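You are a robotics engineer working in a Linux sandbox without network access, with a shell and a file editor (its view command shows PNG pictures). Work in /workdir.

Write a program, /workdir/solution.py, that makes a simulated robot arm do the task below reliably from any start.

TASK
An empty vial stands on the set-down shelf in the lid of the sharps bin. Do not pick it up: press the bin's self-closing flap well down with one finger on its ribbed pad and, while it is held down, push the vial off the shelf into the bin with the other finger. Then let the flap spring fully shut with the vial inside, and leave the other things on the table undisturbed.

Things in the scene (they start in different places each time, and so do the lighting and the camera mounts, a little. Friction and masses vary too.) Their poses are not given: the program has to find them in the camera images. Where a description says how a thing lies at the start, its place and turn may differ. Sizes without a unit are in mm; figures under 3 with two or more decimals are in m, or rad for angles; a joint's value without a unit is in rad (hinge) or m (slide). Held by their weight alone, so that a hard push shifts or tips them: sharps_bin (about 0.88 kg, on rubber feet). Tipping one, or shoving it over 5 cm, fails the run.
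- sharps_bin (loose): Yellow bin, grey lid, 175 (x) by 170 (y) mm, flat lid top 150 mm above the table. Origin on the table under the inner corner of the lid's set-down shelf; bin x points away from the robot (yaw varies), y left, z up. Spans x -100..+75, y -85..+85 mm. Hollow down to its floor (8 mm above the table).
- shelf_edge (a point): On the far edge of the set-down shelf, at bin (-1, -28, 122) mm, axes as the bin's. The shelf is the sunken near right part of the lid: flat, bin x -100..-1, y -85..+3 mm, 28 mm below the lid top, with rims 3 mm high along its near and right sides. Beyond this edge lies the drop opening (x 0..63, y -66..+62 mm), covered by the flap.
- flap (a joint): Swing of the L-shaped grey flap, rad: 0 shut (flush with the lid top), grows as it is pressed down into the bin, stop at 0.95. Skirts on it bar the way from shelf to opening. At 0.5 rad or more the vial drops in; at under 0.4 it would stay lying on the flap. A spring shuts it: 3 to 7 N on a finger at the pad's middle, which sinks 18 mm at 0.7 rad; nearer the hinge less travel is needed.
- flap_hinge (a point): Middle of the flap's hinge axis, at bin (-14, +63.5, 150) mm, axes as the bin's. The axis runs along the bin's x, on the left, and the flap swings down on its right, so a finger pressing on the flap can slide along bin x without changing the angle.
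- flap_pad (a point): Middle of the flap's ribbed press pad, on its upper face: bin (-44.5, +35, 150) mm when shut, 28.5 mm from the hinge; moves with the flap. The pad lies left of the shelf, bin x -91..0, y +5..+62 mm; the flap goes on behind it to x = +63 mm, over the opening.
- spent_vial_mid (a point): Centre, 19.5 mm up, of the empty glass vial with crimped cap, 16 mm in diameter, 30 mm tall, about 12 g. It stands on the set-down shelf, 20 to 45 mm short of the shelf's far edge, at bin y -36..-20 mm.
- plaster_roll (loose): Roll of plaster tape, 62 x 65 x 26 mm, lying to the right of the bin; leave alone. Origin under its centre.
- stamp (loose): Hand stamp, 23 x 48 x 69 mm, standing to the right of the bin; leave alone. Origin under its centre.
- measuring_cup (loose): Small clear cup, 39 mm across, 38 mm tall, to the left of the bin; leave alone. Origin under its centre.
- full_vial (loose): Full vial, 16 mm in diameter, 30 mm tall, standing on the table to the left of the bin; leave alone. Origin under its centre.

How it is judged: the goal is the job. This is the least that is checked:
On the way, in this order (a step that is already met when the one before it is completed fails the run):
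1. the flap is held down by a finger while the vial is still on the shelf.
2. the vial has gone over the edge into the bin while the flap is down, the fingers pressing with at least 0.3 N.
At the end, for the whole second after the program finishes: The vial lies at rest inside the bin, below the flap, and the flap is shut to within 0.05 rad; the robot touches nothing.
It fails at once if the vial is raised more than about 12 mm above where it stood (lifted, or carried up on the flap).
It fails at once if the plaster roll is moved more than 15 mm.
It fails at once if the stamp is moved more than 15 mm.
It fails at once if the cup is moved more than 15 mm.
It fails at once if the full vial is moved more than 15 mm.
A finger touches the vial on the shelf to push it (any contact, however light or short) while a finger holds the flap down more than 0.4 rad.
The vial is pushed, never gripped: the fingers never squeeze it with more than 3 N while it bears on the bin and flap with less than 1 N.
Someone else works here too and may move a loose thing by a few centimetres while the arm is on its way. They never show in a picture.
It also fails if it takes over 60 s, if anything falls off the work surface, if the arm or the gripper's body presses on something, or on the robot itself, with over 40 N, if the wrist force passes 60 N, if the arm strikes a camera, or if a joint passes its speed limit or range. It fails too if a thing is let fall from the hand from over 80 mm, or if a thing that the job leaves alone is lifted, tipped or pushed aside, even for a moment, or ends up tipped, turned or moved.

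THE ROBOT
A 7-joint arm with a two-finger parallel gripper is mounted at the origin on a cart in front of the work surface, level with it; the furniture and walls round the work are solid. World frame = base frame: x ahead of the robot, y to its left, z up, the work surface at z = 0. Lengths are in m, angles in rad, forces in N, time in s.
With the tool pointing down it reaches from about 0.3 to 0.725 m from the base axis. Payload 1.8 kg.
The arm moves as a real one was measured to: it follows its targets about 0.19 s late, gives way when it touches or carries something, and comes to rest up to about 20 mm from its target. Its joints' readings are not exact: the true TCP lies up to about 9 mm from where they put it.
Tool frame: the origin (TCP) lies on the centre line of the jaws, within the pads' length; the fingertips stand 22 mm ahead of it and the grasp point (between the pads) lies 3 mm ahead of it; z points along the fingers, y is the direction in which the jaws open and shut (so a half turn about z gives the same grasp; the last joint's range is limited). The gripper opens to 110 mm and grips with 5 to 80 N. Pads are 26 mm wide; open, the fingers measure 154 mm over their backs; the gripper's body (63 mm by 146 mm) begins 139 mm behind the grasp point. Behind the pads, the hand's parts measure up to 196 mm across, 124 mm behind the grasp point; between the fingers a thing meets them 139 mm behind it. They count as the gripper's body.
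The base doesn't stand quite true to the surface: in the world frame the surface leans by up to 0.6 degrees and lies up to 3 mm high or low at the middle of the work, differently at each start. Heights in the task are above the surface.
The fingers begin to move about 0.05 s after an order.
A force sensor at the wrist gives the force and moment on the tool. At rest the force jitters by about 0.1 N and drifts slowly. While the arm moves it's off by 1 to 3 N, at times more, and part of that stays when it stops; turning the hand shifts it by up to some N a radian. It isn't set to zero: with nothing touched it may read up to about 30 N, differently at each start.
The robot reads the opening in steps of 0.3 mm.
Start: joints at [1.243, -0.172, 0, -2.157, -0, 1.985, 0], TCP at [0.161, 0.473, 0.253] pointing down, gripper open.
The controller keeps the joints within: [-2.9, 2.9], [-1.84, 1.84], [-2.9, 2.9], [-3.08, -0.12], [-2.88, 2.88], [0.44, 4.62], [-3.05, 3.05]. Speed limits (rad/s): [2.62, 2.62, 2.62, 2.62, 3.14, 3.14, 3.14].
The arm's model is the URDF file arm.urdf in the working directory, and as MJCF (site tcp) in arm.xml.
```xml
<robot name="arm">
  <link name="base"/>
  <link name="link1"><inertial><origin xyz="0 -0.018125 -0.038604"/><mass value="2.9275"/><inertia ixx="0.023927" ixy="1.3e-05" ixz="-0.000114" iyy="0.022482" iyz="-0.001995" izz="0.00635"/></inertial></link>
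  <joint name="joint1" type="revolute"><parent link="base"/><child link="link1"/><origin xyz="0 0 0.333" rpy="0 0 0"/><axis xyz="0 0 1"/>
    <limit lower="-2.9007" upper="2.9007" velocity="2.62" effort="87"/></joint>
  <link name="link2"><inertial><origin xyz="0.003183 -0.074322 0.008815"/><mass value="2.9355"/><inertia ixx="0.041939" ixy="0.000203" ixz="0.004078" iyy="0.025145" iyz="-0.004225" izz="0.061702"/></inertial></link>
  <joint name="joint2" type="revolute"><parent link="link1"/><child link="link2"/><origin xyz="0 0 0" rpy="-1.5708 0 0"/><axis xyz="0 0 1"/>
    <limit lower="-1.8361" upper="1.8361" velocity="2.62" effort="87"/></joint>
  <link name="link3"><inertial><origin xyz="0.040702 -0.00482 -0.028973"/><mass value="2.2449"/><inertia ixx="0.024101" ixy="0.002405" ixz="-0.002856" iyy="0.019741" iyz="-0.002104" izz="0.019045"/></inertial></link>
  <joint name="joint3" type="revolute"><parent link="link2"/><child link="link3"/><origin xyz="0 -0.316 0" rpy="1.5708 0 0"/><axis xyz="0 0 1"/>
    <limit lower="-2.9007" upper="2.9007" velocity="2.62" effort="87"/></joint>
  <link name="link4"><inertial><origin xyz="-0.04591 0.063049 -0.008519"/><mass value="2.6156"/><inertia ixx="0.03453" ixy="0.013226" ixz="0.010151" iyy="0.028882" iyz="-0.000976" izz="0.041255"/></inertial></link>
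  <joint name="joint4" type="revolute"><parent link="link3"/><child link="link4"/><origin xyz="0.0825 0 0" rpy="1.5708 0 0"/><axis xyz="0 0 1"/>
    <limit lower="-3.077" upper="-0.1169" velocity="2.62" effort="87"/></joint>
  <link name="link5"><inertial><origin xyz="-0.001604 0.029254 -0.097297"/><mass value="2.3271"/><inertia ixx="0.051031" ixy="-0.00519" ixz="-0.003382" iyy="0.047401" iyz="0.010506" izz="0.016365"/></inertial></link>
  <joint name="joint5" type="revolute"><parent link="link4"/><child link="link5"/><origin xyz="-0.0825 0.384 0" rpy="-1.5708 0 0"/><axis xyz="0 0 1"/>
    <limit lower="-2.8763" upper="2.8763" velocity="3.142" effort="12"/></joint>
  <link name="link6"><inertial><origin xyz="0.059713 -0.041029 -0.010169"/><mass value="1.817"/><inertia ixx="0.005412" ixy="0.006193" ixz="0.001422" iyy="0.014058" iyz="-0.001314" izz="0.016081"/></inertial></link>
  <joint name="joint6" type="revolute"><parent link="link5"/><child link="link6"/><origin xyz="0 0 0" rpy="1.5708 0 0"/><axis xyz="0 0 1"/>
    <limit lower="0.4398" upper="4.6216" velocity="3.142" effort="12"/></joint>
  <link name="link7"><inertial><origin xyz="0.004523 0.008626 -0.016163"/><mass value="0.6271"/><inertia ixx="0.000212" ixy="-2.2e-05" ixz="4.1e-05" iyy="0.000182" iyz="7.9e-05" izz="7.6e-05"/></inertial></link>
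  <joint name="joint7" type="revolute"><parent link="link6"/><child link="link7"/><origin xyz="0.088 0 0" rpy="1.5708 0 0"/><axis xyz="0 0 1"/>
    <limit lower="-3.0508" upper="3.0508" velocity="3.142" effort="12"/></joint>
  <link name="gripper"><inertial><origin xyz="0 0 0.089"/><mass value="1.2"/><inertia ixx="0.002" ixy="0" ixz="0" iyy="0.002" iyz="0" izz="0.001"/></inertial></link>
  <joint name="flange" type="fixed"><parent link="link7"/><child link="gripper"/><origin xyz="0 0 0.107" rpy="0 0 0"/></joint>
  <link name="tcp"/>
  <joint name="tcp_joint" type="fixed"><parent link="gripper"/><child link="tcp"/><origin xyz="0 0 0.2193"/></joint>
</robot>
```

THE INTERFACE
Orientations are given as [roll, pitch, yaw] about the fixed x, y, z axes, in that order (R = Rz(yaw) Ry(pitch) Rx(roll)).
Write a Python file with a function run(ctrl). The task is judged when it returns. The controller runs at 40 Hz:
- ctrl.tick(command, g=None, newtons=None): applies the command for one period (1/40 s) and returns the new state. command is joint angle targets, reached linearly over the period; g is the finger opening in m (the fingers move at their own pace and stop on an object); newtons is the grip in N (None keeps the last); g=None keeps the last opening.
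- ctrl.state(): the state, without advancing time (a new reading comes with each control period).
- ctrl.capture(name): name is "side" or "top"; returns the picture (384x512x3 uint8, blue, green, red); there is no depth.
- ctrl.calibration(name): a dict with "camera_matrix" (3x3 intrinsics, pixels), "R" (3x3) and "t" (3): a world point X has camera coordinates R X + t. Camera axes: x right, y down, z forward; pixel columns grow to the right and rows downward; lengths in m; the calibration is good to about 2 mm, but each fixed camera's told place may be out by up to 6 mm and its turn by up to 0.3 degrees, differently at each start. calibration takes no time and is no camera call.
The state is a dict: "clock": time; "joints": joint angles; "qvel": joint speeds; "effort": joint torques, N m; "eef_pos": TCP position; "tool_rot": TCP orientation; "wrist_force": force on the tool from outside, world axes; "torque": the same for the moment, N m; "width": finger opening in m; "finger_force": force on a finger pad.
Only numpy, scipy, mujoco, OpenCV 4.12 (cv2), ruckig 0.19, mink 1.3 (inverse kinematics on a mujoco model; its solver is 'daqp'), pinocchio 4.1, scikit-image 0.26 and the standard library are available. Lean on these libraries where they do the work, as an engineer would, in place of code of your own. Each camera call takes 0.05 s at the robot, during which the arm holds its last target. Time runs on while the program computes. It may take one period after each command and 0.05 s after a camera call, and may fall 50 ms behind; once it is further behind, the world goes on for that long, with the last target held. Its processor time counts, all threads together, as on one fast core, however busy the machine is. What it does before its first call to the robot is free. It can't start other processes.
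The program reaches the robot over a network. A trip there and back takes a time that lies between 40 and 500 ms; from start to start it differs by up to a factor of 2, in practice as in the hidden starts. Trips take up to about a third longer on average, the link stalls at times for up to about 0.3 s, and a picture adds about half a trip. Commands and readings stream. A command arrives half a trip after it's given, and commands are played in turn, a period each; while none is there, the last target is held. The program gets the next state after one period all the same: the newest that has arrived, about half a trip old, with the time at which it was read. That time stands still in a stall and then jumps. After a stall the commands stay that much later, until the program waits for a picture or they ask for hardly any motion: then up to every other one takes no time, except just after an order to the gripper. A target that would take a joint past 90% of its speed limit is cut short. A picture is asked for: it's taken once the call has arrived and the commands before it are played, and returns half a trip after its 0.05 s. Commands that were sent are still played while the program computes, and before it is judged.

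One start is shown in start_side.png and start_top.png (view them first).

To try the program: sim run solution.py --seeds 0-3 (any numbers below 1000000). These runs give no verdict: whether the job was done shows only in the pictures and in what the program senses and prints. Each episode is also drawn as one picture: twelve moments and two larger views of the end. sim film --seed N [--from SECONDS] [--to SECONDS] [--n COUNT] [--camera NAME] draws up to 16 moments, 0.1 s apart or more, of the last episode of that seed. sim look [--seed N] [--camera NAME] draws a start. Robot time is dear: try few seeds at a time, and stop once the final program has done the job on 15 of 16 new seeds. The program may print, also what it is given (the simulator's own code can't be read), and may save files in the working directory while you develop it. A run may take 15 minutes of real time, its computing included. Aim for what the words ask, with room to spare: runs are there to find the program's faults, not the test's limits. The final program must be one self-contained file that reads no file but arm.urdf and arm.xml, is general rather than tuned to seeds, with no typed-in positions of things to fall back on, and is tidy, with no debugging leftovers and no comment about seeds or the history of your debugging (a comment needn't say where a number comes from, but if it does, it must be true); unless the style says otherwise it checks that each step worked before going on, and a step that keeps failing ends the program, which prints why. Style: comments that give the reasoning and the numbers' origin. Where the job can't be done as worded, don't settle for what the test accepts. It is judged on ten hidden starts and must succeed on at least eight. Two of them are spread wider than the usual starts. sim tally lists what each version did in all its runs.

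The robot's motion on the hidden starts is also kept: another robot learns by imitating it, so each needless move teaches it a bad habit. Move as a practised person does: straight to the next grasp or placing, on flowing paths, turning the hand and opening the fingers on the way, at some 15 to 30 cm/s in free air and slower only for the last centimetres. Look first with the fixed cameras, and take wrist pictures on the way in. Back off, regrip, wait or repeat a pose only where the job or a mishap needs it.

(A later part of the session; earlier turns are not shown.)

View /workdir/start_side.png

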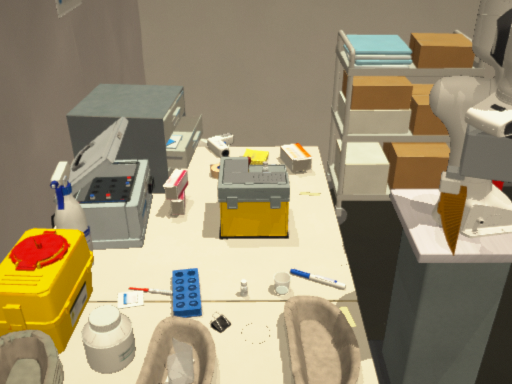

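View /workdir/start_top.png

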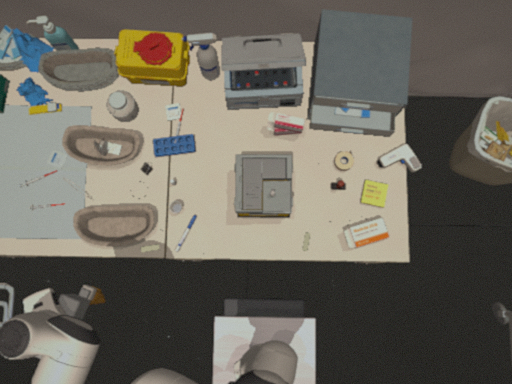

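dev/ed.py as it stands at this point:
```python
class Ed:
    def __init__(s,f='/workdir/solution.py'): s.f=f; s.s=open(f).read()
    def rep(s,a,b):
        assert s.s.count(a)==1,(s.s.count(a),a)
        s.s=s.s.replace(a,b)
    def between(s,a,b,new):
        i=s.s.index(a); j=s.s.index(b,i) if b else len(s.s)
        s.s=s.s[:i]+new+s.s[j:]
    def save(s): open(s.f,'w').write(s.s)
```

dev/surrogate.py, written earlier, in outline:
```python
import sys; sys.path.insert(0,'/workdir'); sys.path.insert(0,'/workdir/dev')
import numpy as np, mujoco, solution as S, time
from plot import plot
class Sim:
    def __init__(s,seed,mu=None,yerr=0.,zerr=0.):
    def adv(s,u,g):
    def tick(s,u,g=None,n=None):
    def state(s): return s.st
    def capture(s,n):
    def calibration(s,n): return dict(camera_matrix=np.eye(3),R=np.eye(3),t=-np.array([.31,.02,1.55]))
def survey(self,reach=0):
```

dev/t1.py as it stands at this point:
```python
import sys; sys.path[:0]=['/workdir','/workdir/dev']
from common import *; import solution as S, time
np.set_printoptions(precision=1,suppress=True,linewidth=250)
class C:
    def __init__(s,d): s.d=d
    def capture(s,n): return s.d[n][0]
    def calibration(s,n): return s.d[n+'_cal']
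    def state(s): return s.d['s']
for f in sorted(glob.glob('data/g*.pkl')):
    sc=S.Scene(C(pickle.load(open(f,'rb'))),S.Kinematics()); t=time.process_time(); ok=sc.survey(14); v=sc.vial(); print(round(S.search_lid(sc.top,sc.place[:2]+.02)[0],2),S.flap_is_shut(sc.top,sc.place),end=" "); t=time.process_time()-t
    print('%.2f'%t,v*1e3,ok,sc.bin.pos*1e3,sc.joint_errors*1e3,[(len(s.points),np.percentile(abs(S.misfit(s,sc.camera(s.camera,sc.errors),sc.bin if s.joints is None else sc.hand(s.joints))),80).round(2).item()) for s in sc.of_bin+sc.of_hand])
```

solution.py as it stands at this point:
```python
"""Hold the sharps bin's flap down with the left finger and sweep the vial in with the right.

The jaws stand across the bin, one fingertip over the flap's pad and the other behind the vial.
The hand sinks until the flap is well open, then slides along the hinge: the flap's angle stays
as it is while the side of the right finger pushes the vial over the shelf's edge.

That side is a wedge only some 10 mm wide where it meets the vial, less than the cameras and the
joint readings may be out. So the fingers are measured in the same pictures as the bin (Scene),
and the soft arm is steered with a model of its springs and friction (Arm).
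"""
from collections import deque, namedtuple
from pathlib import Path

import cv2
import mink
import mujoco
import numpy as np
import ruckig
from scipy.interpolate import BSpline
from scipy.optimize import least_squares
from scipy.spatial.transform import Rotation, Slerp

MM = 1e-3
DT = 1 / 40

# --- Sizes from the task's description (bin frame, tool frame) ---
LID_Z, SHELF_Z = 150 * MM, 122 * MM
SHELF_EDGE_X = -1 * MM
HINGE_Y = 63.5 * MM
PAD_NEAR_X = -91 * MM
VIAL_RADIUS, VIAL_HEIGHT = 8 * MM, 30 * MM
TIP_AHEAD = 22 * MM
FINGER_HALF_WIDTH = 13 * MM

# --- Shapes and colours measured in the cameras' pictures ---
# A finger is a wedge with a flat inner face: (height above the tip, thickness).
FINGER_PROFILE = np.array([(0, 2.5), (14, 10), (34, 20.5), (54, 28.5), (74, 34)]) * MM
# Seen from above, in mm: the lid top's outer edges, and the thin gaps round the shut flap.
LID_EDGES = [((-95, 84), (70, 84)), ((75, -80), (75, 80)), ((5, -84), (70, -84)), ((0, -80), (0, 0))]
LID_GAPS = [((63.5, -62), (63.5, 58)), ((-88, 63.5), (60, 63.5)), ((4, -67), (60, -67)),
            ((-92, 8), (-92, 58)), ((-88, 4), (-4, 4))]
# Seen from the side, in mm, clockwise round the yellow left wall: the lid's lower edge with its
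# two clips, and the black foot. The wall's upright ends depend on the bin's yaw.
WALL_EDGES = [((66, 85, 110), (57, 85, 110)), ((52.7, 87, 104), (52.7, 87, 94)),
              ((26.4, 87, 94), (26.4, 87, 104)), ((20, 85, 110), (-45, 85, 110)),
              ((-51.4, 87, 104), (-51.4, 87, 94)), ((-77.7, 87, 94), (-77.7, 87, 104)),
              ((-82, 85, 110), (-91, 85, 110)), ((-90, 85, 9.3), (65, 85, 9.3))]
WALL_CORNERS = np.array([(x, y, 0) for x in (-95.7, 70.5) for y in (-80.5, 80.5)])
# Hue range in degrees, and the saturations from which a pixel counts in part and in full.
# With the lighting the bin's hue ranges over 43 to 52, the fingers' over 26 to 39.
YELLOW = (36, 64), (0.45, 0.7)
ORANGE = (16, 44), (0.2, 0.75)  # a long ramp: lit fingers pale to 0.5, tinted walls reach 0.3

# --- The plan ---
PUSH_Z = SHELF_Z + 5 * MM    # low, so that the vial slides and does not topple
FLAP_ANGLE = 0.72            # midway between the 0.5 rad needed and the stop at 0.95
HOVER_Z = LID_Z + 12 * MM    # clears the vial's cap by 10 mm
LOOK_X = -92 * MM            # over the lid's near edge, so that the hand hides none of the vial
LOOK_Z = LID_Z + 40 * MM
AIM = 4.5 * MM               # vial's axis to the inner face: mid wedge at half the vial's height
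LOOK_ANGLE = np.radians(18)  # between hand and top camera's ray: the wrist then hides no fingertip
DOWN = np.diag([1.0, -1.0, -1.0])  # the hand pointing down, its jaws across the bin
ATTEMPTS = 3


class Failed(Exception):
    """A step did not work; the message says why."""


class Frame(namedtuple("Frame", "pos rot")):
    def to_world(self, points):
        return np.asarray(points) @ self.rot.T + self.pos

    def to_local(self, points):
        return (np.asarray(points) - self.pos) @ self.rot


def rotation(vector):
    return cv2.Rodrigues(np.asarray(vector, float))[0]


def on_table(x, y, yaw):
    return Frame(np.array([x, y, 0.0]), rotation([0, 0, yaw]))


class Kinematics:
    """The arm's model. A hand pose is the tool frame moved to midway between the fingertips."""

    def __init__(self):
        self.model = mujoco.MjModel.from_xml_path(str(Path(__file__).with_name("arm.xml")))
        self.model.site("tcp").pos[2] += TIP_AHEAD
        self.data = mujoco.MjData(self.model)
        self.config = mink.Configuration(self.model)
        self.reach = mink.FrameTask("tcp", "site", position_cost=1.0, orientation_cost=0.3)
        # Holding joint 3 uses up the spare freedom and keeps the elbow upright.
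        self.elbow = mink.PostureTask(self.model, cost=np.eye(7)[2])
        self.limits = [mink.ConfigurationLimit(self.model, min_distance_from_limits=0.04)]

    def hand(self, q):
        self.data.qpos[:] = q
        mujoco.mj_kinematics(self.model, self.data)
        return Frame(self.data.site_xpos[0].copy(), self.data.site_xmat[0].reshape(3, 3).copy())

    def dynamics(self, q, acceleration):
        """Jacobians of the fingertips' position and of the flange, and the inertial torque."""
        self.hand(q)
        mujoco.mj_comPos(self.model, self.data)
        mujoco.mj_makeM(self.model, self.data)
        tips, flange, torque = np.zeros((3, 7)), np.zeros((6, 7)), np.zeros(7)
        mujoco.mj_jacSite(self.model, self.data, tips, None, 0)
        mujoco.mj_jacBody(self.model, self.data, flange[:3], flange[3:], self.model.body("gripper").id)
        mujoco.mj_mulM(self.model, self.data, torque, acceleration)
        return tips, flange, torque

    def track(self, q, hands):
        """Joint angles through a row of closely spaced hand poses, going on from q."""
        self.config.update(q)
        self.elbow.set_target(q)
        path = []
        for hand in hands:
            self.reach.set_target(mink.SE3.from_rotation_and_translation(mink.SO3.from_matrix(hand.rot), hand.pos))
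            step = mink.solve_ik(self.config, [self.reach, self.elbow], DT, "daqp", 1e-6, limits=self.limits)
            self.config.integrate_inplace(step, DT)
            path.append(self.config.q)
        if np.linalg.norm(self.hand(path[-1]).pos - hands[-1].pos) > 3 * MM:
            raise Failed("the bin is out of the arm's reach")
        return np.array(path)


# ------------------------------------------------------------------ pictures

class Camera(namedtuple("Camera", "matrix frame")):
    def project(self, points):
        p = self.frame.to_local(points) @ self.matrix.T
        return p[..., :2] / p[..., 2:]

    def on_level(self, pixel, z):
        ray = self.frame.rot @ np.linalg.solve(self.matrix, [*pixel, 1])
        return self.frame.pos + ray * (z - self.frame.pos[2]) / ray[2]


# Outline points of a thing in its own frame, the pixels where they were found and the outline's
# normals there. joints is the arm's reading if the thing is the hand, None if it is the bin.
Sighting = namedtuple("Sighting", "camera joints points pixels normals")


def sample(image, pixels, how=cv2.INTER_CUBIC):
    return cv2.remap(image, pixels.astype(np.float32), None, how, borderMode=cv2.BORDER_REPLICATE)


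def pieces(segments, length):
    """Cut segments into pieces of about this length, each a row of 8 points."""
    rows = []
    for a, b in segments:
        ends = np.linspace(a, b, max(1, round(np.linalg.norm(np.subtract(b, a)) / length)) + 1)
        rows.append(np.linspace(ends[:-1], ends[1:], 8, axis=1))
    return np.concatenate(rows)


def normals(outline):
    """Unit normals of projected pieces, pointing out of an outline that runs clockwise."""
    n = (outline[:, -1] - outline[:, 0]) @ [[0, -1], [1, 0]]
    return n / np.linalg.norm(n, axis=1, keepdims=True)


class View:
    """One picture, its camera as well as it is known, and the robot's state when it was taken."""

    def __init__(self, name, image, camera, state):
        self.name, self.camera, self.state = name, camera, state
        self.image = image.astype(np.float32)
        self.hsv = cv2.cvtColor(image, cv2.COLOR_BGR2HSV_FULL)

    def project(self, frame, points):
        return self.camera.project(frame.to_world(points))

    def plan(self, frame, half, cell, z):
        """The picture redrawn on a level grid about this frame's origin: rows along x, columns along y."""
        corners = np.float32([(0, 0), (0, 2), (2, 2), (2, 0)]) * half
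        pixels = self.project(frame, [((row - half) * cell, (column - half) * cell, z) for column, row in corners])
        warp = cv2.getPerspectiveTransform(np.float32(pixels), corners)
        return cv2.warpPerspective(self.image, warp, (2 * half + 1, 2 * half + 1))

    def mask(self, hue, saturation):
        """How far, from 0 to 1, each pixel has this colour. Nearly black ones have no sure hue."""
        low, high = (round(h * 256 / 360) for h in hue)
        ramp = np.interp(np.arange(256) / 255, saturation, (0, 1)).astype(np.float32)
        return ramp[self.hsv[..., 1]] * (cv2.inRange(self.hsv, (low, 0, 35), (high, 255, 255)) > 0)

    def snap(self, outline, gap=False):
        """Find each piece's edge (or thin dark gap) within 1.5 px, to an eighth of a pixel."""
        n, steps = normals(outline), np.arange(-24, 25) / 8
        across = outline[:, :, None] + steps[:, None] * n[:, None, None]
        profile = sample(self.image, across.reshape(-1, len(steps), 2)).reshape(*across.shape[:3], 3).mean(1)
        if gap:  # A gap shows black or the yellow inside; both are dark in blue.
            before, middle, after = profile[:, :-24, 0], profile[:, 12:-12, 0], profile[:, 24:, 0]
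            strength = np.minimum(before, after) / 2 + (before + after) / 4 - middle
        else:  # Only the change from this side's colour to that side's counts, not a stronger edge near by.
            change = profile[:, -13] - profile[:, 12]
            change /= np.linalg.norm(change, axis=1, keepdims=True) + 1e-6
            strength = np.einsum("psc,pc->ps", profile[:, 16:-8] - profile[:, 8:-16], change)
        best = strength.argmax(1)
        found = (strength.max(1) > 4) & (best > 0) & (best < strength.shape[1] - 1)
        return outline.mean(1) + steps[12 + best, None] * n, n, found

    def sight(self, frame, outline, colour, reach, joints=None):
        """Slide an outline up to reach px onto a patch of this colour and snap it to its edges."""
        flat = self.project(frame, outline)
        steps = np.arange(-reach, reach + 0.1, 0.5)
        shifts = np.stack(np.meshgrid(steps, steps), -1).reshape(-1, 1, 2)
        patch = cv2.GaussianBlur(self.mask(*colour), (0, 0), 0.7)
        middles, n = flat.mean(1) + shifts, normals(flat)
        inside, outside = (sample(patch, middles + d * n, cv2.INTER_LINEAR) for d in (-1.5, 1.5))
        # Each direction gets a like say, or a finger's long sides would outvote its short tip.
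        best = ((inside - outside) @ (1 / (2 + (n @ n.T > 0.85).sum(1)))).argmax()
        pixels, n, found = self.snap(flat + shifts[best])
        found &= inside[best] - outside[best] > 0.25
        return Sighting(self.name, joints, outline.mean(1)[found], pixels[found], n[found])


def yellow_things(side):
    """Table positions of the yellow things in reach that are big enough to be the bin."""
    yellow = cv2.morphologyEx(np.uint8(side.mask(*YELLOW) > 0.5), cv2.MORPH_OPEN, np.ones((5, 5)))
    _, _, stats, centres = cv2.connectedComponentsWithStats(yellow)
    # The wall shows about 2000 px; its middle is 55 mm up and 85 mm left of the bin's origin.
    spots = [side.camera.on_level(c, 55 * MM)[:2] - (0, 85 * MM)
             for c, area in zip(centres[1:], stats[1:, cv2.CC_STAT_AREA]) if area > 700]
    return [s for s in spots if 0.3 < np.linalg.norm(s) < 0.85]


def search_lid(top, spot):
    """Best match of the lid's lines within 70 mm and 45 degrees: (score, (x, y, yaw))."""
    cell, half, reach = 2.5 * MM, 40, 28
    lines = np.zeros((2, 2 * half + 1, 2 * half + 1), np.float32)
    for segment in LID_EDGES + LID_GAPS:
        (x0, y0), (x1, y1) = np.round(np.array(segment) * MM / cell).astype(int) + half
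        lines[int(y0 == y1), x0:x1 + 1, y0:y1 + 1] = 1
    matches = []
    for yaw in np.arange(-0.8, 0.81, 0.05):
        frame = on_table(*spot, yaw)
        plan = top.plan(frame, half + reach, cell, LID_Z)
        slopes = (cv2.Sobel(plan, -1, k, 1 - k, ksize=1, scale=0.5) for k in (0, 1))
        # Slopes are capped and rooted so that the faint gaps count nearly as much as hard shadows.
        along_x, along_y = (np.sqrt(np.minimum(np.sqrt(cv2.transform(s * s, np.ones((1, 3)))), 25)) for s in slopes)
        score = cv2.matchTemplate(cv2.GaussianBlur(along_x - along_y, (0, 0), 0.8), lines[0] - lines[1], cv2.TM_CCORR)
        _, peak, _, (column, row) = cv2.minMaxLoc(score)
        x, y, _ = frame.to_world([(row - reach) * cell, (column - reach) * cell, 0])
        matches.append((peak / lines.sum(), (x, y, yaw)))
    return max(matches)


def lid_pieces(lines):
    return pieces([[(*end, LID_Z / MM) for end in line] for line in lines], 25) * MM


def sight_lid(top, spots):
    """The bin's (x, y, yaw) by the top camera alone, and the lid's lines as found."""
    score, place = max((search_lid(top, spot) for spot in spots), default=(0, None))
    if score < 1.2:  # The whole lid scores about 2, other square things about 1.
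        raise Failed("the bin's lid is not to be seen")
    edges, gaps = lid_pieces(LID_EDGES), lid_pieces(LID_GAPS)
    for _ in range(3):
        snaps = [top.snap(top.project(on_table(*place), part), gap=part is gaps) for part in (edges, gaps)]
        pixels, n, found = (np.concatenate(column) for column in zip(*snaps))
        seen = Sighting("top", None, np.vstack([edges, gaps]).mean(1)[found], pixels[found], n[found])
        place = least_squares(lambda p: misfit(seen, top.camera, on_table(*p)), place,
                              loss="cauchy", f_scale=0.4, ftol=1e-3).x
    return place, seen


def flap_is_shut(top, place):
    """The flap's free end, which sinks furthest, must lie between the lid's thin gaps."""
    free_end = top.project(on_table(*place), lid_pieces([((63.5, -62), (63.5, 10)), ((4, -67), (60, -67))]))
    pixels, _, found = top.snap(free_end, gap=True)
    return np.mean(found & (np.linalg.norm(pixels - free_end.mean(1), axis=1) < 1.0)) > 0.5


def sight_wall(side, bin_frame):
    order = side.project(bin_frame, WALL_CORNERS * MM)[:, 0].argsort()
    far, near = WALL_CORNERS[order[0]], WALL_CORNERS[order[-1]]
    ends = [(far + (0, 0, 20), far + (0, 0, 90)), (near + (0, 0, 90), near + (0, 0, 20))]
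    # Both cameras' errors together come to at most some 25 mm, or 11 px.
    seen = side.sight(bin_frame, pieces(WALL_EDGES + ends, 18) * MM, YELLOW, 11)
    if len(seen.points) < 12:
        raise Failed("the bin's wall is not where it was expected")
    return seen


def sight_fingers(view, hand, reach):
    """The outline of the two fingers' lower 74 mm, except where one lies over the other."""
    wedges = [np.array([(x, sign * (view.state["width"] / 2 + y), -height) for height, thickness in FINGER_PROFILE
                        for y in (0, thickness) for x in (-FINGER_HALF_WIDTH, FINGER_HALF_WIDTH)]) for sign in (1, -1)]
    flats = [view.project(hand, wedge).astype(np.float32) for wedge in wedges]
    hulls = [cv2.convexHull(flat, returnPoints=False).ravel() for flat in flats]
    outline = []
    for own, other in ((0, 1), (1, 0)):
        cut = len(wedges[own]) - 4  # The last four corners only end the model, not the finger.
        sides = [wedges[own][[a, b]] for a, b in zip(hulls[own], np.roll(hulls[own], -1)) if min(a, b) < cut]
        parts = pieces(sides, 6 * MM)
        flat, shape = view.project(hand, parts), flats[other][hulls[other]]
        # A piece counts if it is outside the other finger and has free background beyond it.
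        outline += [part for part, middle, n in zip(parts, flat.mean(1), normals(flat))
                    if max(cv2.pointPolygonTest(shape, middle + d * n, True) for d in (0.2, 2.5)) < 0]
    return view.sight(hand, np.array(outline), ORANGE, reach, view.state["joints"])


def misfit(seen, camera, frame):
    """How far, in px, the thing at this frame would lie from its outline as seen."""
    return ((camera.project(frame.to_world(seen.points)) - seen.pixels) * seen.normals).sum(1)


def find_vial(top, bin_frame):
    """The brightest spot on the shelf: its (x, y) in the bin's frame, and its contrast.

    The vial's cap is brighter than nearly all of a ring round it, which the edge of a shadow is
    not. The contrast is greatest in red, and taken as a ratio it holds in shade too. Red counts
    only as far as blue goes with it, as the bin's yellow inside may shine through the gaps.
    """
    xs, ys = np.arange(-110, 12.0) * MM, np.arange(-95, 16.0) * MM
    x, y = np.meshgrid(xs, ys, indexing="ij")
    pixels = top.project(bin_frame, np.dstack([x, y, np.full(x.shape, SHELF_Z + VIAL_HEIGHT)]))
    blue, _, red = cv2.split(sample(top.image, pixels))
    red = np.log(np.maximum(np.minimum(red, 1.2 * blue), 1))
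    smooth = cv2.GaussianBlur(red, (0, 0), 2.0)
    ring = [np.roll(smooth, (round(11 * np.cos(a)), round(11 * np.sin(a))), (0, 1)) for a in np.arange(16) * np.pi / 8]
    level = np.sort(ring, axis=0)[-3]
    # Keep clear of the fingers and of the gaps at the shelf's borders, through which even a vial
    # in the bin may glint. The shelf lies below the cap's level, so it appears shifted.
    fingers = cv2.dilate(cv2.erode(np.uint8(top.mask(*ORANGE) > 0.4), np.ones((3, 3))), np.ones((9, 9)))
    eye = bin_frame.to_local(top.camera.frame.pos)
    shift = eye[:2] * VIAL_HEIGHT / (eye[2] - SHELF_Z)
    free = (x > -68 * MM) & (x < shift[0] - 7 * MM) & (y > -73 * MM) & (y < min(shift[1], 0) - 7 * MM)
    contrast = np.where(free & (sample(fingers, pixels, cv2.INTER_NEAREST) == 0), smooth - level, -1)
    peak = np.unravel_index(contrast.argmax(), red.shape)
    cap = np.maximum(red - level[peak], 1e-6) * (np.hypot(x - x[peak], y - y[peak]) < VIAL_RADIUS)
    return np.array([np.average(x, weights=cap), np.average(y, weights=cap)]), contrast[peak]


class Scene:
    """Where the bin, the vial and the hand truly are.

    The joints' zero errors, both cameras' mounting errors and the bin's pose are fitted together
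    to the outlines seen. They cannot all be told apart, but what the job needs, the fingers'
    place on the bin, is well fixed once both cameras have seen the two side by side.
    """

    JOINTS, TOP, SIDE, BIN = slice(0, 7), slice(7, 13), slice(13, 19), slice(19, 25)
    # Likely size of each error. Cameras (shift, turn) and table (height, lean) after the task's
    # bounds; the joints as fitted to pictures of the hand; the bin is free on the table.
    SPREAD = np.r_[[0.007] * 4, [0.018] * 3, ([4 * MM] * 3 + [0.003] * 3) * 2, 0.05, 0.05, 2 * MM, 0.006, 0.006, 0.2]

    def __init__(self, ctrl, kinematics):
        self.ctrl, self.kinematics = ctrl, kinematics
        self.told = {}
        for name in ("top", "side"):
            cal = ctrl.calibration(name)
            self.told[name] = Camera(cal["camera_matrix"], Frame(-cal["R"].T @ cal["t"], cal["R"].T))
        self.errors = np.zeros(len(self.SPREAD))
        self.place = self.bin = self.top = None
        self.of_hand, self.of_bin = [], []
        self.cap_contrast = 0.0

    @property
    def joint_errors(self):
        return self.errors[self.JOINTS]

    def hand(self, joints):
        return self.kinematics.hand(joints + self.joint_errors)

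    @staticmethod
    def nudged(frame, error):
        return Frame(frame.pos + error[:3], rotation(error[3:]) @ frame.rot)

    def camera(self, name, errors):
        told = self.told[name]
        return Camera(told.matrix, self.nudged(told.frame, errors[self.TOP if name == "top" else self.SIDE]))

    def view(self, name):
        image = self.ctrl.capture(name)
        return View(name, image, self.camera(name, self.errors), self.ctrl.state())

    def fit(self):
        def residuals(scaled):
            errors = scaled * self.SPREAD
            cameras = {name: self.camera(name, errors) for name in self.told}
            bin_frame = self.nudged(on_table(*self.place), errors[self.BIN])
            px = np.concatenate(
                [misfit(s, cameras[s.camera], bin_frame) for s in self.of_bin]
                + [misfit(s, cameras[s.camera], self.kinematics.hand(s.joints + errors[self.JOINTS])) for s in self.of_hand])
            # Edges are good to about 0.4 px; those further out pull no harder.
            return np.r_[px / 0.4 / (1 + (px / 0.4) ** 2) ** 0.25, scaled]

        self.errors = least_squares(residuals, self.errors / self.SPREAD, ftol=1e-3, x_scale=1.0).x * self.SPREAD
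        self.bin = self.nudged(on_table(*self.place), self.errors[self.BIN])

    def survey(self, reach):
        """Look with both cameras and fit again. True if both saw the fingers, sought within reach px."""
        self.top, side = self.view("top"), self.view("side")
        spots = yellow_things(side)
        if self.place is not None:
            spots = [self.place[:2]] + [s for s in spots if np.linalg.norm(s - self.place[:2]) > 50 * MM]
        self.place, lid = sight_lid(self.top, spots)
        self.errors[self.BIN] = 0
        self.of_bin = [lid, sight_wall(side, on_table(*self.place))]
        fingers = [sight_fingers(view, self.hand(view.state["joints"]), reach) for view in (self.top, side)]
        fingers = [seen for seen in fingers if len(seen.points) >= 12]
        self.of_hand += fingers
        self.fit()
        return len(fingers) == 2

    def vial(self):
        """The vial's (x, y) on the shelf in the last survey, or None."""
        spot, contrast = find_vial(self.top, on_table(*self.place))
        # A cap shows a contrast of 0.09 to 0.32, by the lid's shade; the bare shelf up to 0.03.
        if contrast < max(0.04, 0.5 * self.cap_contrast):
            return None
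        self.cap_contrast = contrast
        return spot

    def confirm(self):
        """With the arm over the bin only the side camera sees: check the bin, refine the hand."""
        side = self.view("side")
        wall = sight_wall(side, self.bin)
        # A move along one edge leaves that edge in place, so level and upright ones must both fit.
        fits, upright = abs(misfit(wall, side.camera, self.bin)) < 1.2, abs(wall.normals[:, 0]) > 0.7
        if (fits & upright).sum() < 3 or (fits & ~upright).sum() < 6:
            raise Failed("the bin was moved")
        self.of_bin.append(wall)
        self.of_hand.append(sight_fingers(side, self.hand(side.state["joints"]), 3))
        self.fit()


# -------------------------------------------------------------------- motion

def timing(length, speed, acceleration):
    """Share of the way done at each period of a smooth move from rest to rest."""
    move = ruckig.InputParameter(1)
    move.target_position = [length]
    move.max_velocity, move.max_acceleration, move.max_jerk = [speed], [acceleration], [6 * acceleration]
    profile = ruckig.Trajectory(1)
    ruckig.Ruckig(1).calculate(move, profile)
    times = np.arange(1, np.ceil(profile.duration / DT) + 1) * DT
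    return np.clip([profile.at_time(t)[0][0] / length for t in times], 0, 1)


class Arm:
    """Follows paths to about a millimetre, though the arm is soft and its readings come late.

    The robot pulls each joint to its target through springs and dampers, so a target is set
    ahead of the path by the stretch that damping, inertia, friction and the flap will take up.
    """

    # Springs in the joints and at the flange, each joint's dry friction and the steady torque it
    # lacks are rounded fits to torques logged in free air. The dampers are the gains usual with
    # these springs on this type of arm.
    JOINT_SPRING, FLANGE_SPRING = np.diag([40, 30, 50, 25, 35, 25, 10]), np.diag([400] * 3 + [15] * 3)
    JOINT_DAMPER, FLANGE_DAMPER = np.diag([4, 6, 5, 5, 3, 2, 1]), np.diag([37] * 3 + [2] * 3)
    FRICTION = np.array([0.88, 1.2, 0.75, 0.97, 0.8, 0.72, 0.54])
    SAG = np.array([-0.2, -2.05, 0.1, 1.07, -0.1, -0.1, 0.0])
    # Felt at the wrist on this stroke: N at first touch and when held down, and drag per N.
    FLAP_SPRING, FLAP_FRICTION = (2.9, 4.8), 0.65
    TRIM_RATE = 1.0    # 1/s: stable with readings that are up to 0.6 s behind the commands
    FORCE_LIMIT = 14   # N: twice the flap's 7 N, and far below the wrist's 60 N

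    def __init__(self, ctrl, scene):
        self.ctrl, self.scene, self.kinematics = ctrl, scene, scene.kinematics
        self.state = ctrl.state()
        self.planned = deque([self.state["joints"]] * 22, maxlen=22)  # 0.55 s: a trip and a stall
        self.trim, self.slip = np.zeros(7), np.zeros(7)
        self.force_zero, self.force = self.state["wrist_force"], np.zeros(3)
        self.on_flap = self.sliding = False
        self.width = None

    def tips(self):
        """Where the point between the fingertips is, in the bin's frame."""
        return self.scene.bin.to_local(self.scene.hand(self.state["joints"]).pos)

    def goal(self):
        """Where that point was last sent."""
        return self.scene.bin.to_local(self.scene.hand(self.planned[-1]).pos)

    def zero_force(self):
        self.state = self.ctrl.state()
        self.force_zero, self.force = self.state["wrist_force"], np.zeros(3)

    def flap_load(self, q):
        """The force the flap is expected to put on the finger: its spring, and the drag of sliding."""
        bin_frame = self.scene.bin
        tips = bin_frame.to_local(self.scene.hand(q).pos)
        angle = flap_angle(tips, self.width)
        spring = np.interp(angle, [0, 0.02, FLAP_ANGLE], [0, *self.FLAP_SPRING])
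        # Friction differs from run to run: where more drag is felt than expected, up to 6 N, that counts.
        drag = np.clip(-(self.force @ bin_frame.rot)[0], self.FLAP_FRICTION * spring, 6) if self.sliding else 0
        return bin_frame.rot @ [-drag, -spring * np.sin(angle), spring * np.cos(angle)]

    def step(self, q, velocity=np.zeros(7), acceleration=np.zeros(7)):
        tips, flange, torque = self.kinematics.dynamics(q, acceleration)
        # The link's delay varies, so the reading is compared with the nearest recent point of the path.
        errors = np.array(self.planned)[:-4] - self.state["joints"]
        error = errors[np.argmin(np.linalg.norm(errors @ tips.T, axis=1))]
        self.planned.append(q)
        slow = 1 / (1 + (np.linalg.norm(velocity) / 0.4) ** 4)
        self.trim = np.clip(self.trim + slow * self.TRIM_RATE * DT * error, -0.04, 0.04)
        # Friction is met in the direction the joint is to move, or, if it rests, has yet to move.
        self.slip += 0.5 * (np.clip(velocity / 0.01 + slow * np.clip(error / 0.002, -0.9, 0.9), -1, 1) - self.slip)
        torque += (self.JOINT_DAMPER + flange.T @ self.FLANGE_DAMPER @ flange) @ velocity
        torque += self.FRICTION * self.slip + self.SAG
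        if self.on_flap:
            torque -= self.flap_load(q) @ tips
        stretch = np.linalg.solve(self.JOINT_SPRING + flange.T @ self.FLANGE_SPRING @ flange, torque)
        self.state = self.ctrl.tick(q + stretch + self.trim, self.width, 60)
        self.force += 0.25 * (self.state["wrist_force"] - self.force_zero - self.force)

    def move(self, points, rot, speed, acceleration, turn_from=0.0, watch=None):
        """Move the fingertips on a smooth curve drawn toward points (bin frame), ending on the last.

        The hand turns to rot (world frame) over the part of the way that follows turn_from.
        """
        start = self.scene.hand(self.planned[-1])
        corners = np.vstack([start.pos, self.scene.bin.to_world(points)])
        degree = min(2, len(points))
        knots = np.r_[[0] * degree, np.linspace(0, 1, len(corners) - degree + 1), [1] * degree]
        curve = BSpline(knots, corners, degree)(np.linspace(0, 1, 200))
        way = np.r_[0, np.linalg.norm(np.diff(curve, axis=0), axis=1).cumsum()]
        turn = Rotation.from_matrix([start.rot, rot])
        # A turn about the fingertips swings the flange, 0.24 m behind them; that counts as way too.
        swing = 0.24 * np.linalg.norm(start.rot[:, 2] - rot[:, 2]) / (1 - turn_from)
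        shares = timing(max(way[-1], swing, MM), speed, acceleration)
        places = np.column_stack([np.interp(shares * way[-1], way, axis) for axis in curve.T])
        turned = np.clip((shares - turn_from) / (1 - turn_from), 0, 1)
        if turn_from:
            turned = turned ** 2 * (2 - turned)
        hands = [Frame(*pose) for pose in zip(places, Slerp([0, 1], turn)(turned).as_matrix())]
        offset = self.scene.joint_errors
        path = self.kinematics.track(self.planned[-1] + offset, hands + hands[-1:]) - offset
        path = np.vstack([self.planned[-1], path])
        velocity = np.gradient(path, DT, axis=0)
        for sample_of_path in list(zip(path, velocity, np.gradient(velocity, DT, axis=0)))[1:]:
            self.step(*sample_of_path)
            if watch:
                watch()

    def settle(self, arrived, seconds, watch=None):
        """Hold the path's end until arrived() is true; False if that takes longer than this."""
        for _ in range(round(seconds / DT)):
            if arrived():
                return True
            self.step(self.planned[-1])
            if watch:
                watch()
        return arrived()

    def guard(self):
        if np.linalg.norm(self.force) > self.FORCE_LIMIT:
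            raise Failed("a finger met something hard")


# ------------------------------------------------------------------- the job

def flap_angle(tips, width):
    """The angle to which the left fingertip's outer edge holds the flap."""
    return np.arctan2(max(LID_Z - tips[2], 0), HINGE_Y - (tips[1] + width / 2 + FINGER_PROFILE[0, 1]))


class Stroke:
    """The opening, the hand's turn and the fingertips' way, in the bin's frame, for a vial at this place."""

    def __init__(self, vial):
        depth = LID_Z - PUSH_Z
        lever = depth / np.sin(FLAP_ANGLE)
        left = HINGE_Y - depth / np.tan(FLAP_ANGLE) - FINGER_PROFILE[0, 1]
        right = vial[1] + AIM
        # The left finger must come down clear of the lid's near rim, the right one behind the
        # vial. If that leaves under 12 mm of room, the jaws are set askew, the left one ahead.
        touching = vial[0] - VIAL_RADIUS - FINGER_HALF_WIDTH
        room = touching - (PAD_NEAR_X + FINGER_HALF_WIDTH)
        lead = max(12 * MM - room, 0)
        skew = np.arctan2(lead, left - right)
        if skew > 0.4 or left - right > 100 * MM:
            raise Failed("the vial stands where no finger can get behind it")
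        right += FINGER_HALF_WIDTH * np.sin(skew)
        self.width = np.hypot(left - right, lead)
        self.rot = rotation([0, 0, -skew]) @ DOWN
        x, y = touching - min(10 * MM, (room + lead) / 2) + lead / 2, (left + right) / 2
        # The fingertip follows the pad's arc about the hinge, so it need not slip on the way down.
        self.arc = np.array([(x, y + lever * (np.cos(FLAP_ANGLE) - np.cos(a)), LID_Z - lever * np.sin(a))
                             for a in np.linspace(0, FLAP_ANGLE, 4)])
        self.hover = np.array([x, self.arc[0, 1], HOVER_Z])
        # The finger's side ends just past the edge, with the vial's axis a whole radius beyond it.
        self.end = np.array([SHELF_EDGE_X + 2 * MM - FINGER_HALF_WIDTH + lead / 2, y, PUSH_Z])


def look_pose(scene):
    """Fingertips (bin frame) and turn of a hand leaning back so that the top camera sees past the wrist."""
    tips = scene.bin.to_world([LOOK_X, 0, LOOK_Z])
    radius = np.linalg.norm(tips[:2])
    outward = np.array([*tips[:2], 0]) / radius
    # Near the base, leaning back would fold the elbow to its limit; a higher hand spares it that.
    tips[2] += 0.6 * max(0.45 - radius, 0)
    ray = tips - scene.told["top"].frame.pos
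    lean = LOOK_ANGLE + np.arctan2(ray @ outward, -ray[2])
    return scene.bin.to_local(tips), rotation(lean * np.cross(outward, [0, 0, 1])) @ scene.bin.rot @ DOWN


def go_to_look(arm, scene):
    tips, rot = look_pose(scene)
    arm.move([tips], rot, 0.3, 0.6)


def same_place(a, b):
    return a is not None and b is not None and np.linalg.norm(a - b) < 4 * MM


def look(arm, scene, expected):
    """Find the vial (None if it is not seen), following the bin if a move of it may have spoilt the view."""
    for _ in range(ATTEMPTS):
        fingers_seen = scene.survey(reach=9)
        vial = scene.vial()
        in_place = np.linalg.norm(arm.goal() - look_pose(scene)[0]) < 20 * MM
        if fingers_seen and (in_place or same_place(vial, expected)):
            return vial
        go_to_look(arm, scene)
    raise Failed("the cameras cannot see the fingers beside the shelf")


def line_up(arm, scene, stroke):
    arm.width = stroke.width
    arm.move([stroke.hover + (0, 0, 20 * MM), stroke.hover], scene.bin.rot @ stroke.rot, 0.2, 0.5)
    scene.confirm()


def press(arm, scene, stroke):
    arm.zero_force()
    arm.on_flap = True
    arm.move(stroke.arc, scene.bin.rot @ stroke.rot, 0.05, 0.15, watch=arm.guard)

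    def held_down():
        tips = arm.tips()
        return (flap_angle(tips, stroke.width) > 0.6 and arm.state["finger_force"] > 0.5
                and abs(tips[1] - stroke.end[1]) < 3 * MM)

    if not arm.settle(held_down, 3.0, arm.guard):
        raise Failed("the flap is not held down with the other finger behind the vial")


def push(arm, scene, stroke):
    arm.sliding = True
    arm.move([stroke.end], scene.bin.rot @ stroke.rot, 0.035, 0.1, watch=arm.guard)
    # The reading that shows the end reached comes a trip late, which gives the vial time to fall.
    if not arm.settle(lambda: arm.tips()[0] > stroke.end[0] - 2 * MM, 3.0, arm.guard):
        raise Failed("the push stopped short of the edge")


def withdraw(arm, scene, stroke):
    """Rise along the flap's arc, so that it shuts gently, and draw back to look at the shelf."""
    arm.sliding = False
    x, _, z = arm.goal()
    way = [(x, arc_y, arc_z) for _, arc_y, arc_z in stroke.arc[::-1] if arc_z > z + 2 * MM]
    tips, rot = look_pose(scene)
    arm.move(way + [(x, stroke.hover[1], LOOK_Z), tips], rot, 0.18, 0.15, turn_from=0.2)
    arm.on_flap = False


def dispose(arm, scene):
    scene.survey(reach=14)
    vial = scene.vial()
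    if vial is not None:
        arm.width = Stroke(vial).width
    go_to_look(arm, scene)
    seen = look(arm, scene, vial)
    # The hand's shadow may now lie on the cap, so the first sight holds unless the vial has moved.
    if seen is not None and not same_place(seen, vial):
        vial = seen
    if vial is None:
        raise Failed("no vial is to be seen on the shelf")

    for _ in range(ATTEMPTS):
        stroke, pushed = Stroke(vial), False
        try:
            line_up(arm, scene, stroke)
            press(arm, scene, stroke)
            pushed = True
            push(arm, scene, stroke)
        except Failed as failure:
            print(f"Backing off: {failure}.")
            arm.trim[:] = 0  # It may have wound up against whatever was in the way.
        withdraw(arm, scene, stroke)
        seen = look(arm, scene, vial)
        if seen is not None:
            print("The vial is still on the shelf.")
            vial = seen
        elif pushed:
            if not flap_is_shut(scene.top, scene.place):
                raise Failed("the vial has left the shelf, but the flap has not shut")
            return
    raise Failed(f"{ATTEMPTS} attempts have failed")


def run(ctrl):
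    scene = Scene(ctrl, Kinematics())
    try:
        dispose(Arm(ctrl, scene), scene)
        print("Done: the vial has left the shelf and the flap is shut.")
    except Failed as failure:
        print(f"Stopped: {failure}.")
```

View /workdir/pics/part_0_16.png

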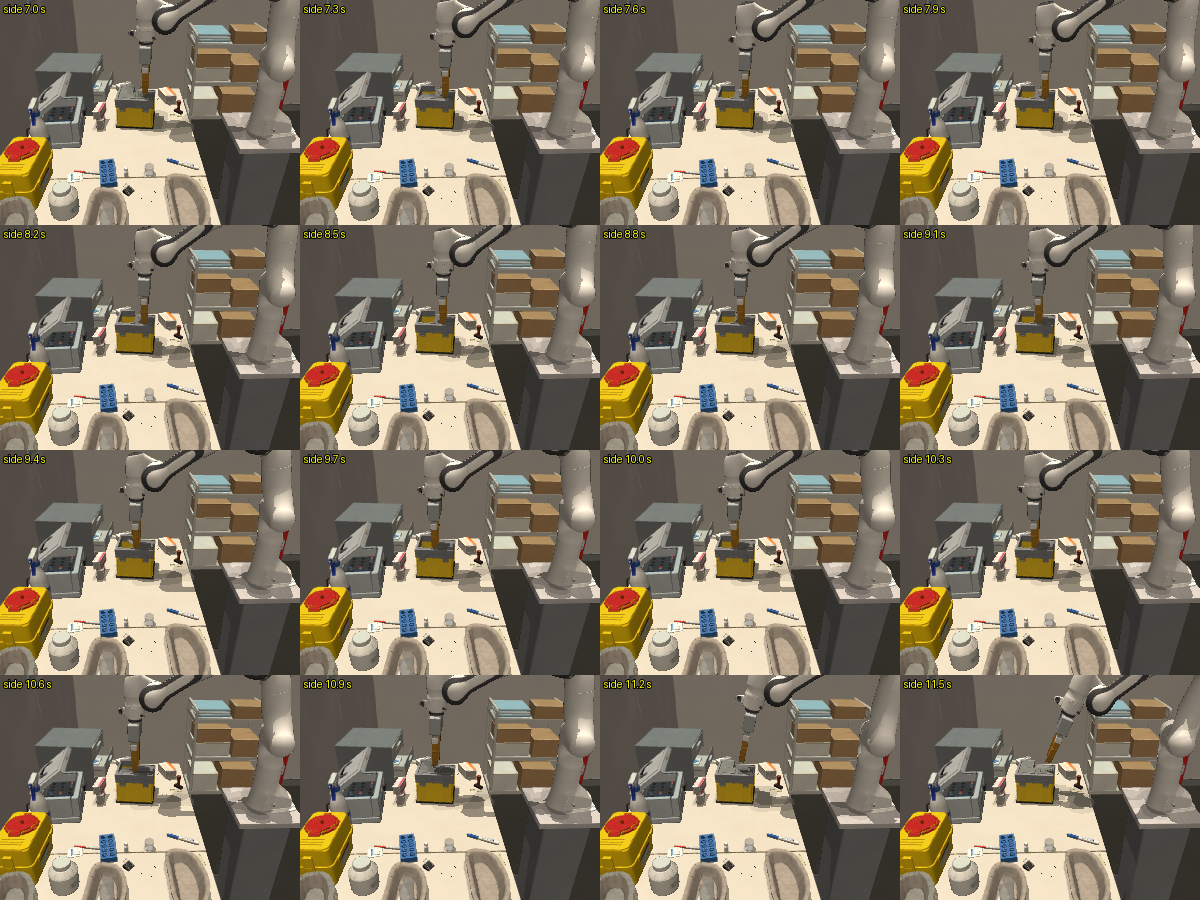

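```bash
cd /workdir/dev; python - <<'E'
from ed import Ed
e=Ed()
e.rep('from_xml_path(str(Path(__file__).with_name("arm.xml")))','from_xml_path("arm.xml")')
e.rep("from pathlib import Path\n","")
e.rep("between hand and top camera's ray: the wrist then hides no fingertip","between hand and top camera's ray: the fingertips show past the wrist")
e.rep("""        for sample_of_path in list(zip(path, velocity, np.gradient(velocity, DT, axis=0)))[1:]:
            self.step(*sample_of_path)
""","""        for q, v, a in zip(path[1:], velocity[1:], np.gradient(velocity, DT, axis=0)[1:]):
            self.step(q, v, a)
""")
e.rep("""        if turn_from:
            turned =""","""        if turn_from:  # A turn that starts on the move must ease in by itself.
            turned =""")
e.rep("""        slow = 1 /""","""        # Errors are trimmed out on slow moves only; on fast ones they are mostly the link's delay.
        slow = 1 /""")
e.rep("""        self.state = self.ctrl.tick(""","""        # A firm grip setting keeps the opening while the flap leans on one finger.
        self.state = self.ctrl.tick(""")
e.rep("""    seen = look(arm, scene, vial)
    # The hand's""","""    seen = look(arm, scene, vial)  # also catches a move of the bin while the arm was on its way
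    # The hand's""")
e.rep("""def line_up(arm, scene, stroke):
""","""def line_up(arm, scene, stroke):
    \"\"\"Swing the hand upright and come down to just above the pad.\"\"\"
""")
e.rep("""def press(arm, scene, stroke):
""","""def press(arm, scene, stroke):
    \"\"\"Press the flap down, and make sure of it before the vial is touched.\"\"\"
""")
e.rep("""def push(arm, scene, stroke):
""","""def push(arm, scene, stroke):
    \"\"\"Slide along the hinge, slowly enough for the arm to hold its line.\"\"\"
""")
e.save()
E
cd ..; cat solution.py > diag.py; cat >> diag.py <<'E'
_push=push
def push(arm,scene,stroke):
    g=arm.guard; n=[0]; ims=[]
    def snap():
        im=arm.ctrl.capture('side'); u,v=scene.camera('side',scene.errors).project(scene.bin.to_world([-.02,-.01,.135])).astype(int)
        ims.append(cv2.resize(im[v-22:v+22,u-32:u+32],None,fx=6,fy=6,interpolation=cv2.INTER_CUBIC))
    def guard():
        g(); n[0]+=1
        if n[0]%7==0 and len(ims)<12: snap()
    arm.guard=guard; _push(arm,scene,stroke)
    while len(ims)<12: ims.append(ims[0]*0)
    cv2.imwrite('/workdir/data/diag.png',np.vstack([np.hstack(ims[i:i+4]) for i in (0,4,8)]))
E
sim run diag.py --seeds 3; rm diag.py; python - <<'E' 2>&1 | cut -c1-200
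import sys; sys.path[:0]=['/workdir','/workdir/dev']
import surrogate as U
for y in (-.004,-.0025,.0025,.004,.006):
    print('yerr',y)
    for s in (1,3,4,5): U.one(s,yerr=y)
E
```

View /workdir/data/diag.png

```text
seed 3: ran (17.21 s, 0.57 s of it while the program computed)
  peaks (forces smoothed over 0.04 s; joint_speed as a share of its limit): {'wrist_N': 5.54, 'joint_speed': 0.41}
  printed:
    Done: the vial has left the shelf and the flap is shut.
seed 3 drawn, picture: /workdir/pics/film_32_3.png
1 run
yerr -0.004
1 k 1.05 mu 0.70 mv 0.62 lag 10 yaw -0.26 T 10.5 xdown -0.1 -0.0 y 1.1 1.7 z 0.5 1.6 flap 0.64 0.66 Fmax 5.8 Done: the vial has left the shelf and the flap is shut.|
3 k 0.93 mu 0.70 mv 0.47 lag 15 yaw 0.22 T 12.2 xdown -0.3 -0.2 y 1.3 1.9 z -0.5 1.1 flap 0.65 0.69 Fmax 5.1 Done: the vial has left the shelf and the flap is shut.|
4 k 0.94 mu 0.66 mv 0.61 lag 8 yaw 0.34 T 11.6 xdown -0.2 -0.1 y 0.0 1.0 z -0.2 0.3 flap 0.68 0.70 Fmax 5.1 Done: the vial has left the shelf and the flap is shut.|
5 k 0.87 mu 0.67 mv 0.43 lag 9 yaw 0.01 T 11.2 xdown -1.0 -1.0 y 0.6 1.8 z 0.1 0.6 flap 0.66 0.67 Fmax 4.6 Done: the vial has left the shelf and the flap is shut.|
yerr -0.0025
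1 k 1.05 mu 0.70 mv 0.62 lag 10 yaw -0.26 T 10.5 xdown -0.1 -0.0 y 0.8 1.3 z 0.6 1.4 flap 0.66 0.68 Fmax 5.9 Done: the vial has left the shelf and the flap is shut.|
3 k 0.93 mu 0.70 mv 0.47 lag 15 yaw 0.22 T 12.2 xdown -0.3 -0.2 y 1.1 1.6 z -0.6 1.0 flap 0.67 0.71 Fmax 5.3 Done: the vial has left the shelf and the flap is shut.|
4 k 0.94 mu 0.66 mv 0.61 lag 8 yaw 0.34 T 11.6 xdown -0.2 -0.1 y -0.0 0.7 z -0.3 0.2 flap 0.70 0.72 Fmax 5.3 Done: the vial has left the shelf and the flap is shut.|
5 k 0.87 mu 0.67 mv 0.43 lag 9 yaw 0.01 T 11.2 xdown -1.0 -1.0 y 0.5 1.5 z 0.0 0.5 flap 0.68 0.69 Fmax 4.8 Done: the vial has left the shelf and the flap is shut.|
yerr 0.0025
1 k 1.05 mu 0.70 mv 0.62 lag 10 yaw -0.26 T 10.5 xdown -0.1 -0.0 y -0.3 -0.2 z 0.3 0.6 flap 0.75 0.76 Fmax 6.7 Done: the vial has left the shelf and the flap is shut.|
3 k 0.93 mu 0.70 mv 0.47 lag 15 yaw 0.22 T 12.2 xdown -0.3 -0.2 y 0.2 0.6 z -1.0 0.2 flap 0.77 0.80 Fmax 6.0 Done: the vial has left the shelf and the flap is shut.|
4 k 0.94 mu 0.66 mv 0.61 lag 8 yaw 0.34 T 11.6 xdown -0.2 -0.1 y -0.8 -0.2 z -0.8 1.0 flap 0.77 0.81 Fmax 6.1 Done: the vial has left the shelf and the flap is shut.|
5 k 0.87 mu 0.67 mv 0.43 lag 9 yaw 0.01 T 11.2 xdown -1.0 -0.9 y -0.0 0.5 z -0.3 -0.1 flap 0.77 0.78 Fmax 5.5 Done: the vial has left the shelf and the flap is shut.|
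yerr 0.004
1 k 1.05 mu 0.70 mv 0.62 lag 10 yaw -0.26 T 10.5 xdown -0.1 -0.0 y -0.7 -0.5 z -0.0 0.8 flap 0.77 0.79 Fmax 6.8 Done: the vial has left the shelf and the flap is shut.|
3 k 0.93 mu 0.70 mv 0.47 lag 15 yaw 0.22 T 12.2 xdown -0.3 -0.2 y -0.3 0.1 z -1.4 -0.1 flap 0.80 0.83 Fmax 6.3 Done: the vial has left the shelf and the flap is shut.|
4 k 0.94 mu 0.66 mv 0.61 lag 8 yaw 0.34 T 11.6 xdown -0.2 -0.1 y -1.0 -0.4 z -1.1 1.5 flap 0.79 0.84 Fmax 6.5 Done: the vial has left the shelf and the flap is shut.|
5 k 0.87 mu 0.67 mv 0.43 lag 9 yaw 0.01 T 11.2 xdown -1.0 -0.9 y -0.4 0.3 z -0.8 0.0 flap 0.80 0.82 Fmax 5.9 Done: the vial has left the shelf and the flap is shut.|
yerr 0.006
1 k 1.05 mu 0.70 mv 0.62 lag 10 yaw -0.26 T 10.8 xdown -0.1 -0.0 y -1.3 -1.0 z -0.5 1.0 flap 0.80 0.83 Fmax 7.5 Done: the vial has left the shelf and the flap is shut.|
3 k 0.93 mu 0.70 mv 0.47 lag 15 yaw 0.22 T 12.3 xdown -0.2 -0.2 y -0.8 -0.4 z -1.8 -0.6 flap 0.85 0.87 Fmax 6.9 Done: the vial has left the shelf and the flap is shut.|
4 k 0.94 mu 0.66 mv 0.61 lag 8 yaw 0.34 T 11.6 xdown -0.2 -0.1 y -1.4 -0.4 z -1.5 2.3 flap 0.81 0.89 Fmax 6.9 Done: the vial has left the shelf and the flap is shut.|
5 k 0.87 mu 0.67 mv 0.43 lag 9 yaw 0.01 T 11.2 xdown -1.0 -0.9 y -1.0 0.2 z -1.4 0.5 flap 0.83 0.88 Fmax 6.3 Done: the vial has left the shelf and the flap is shut.|
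```

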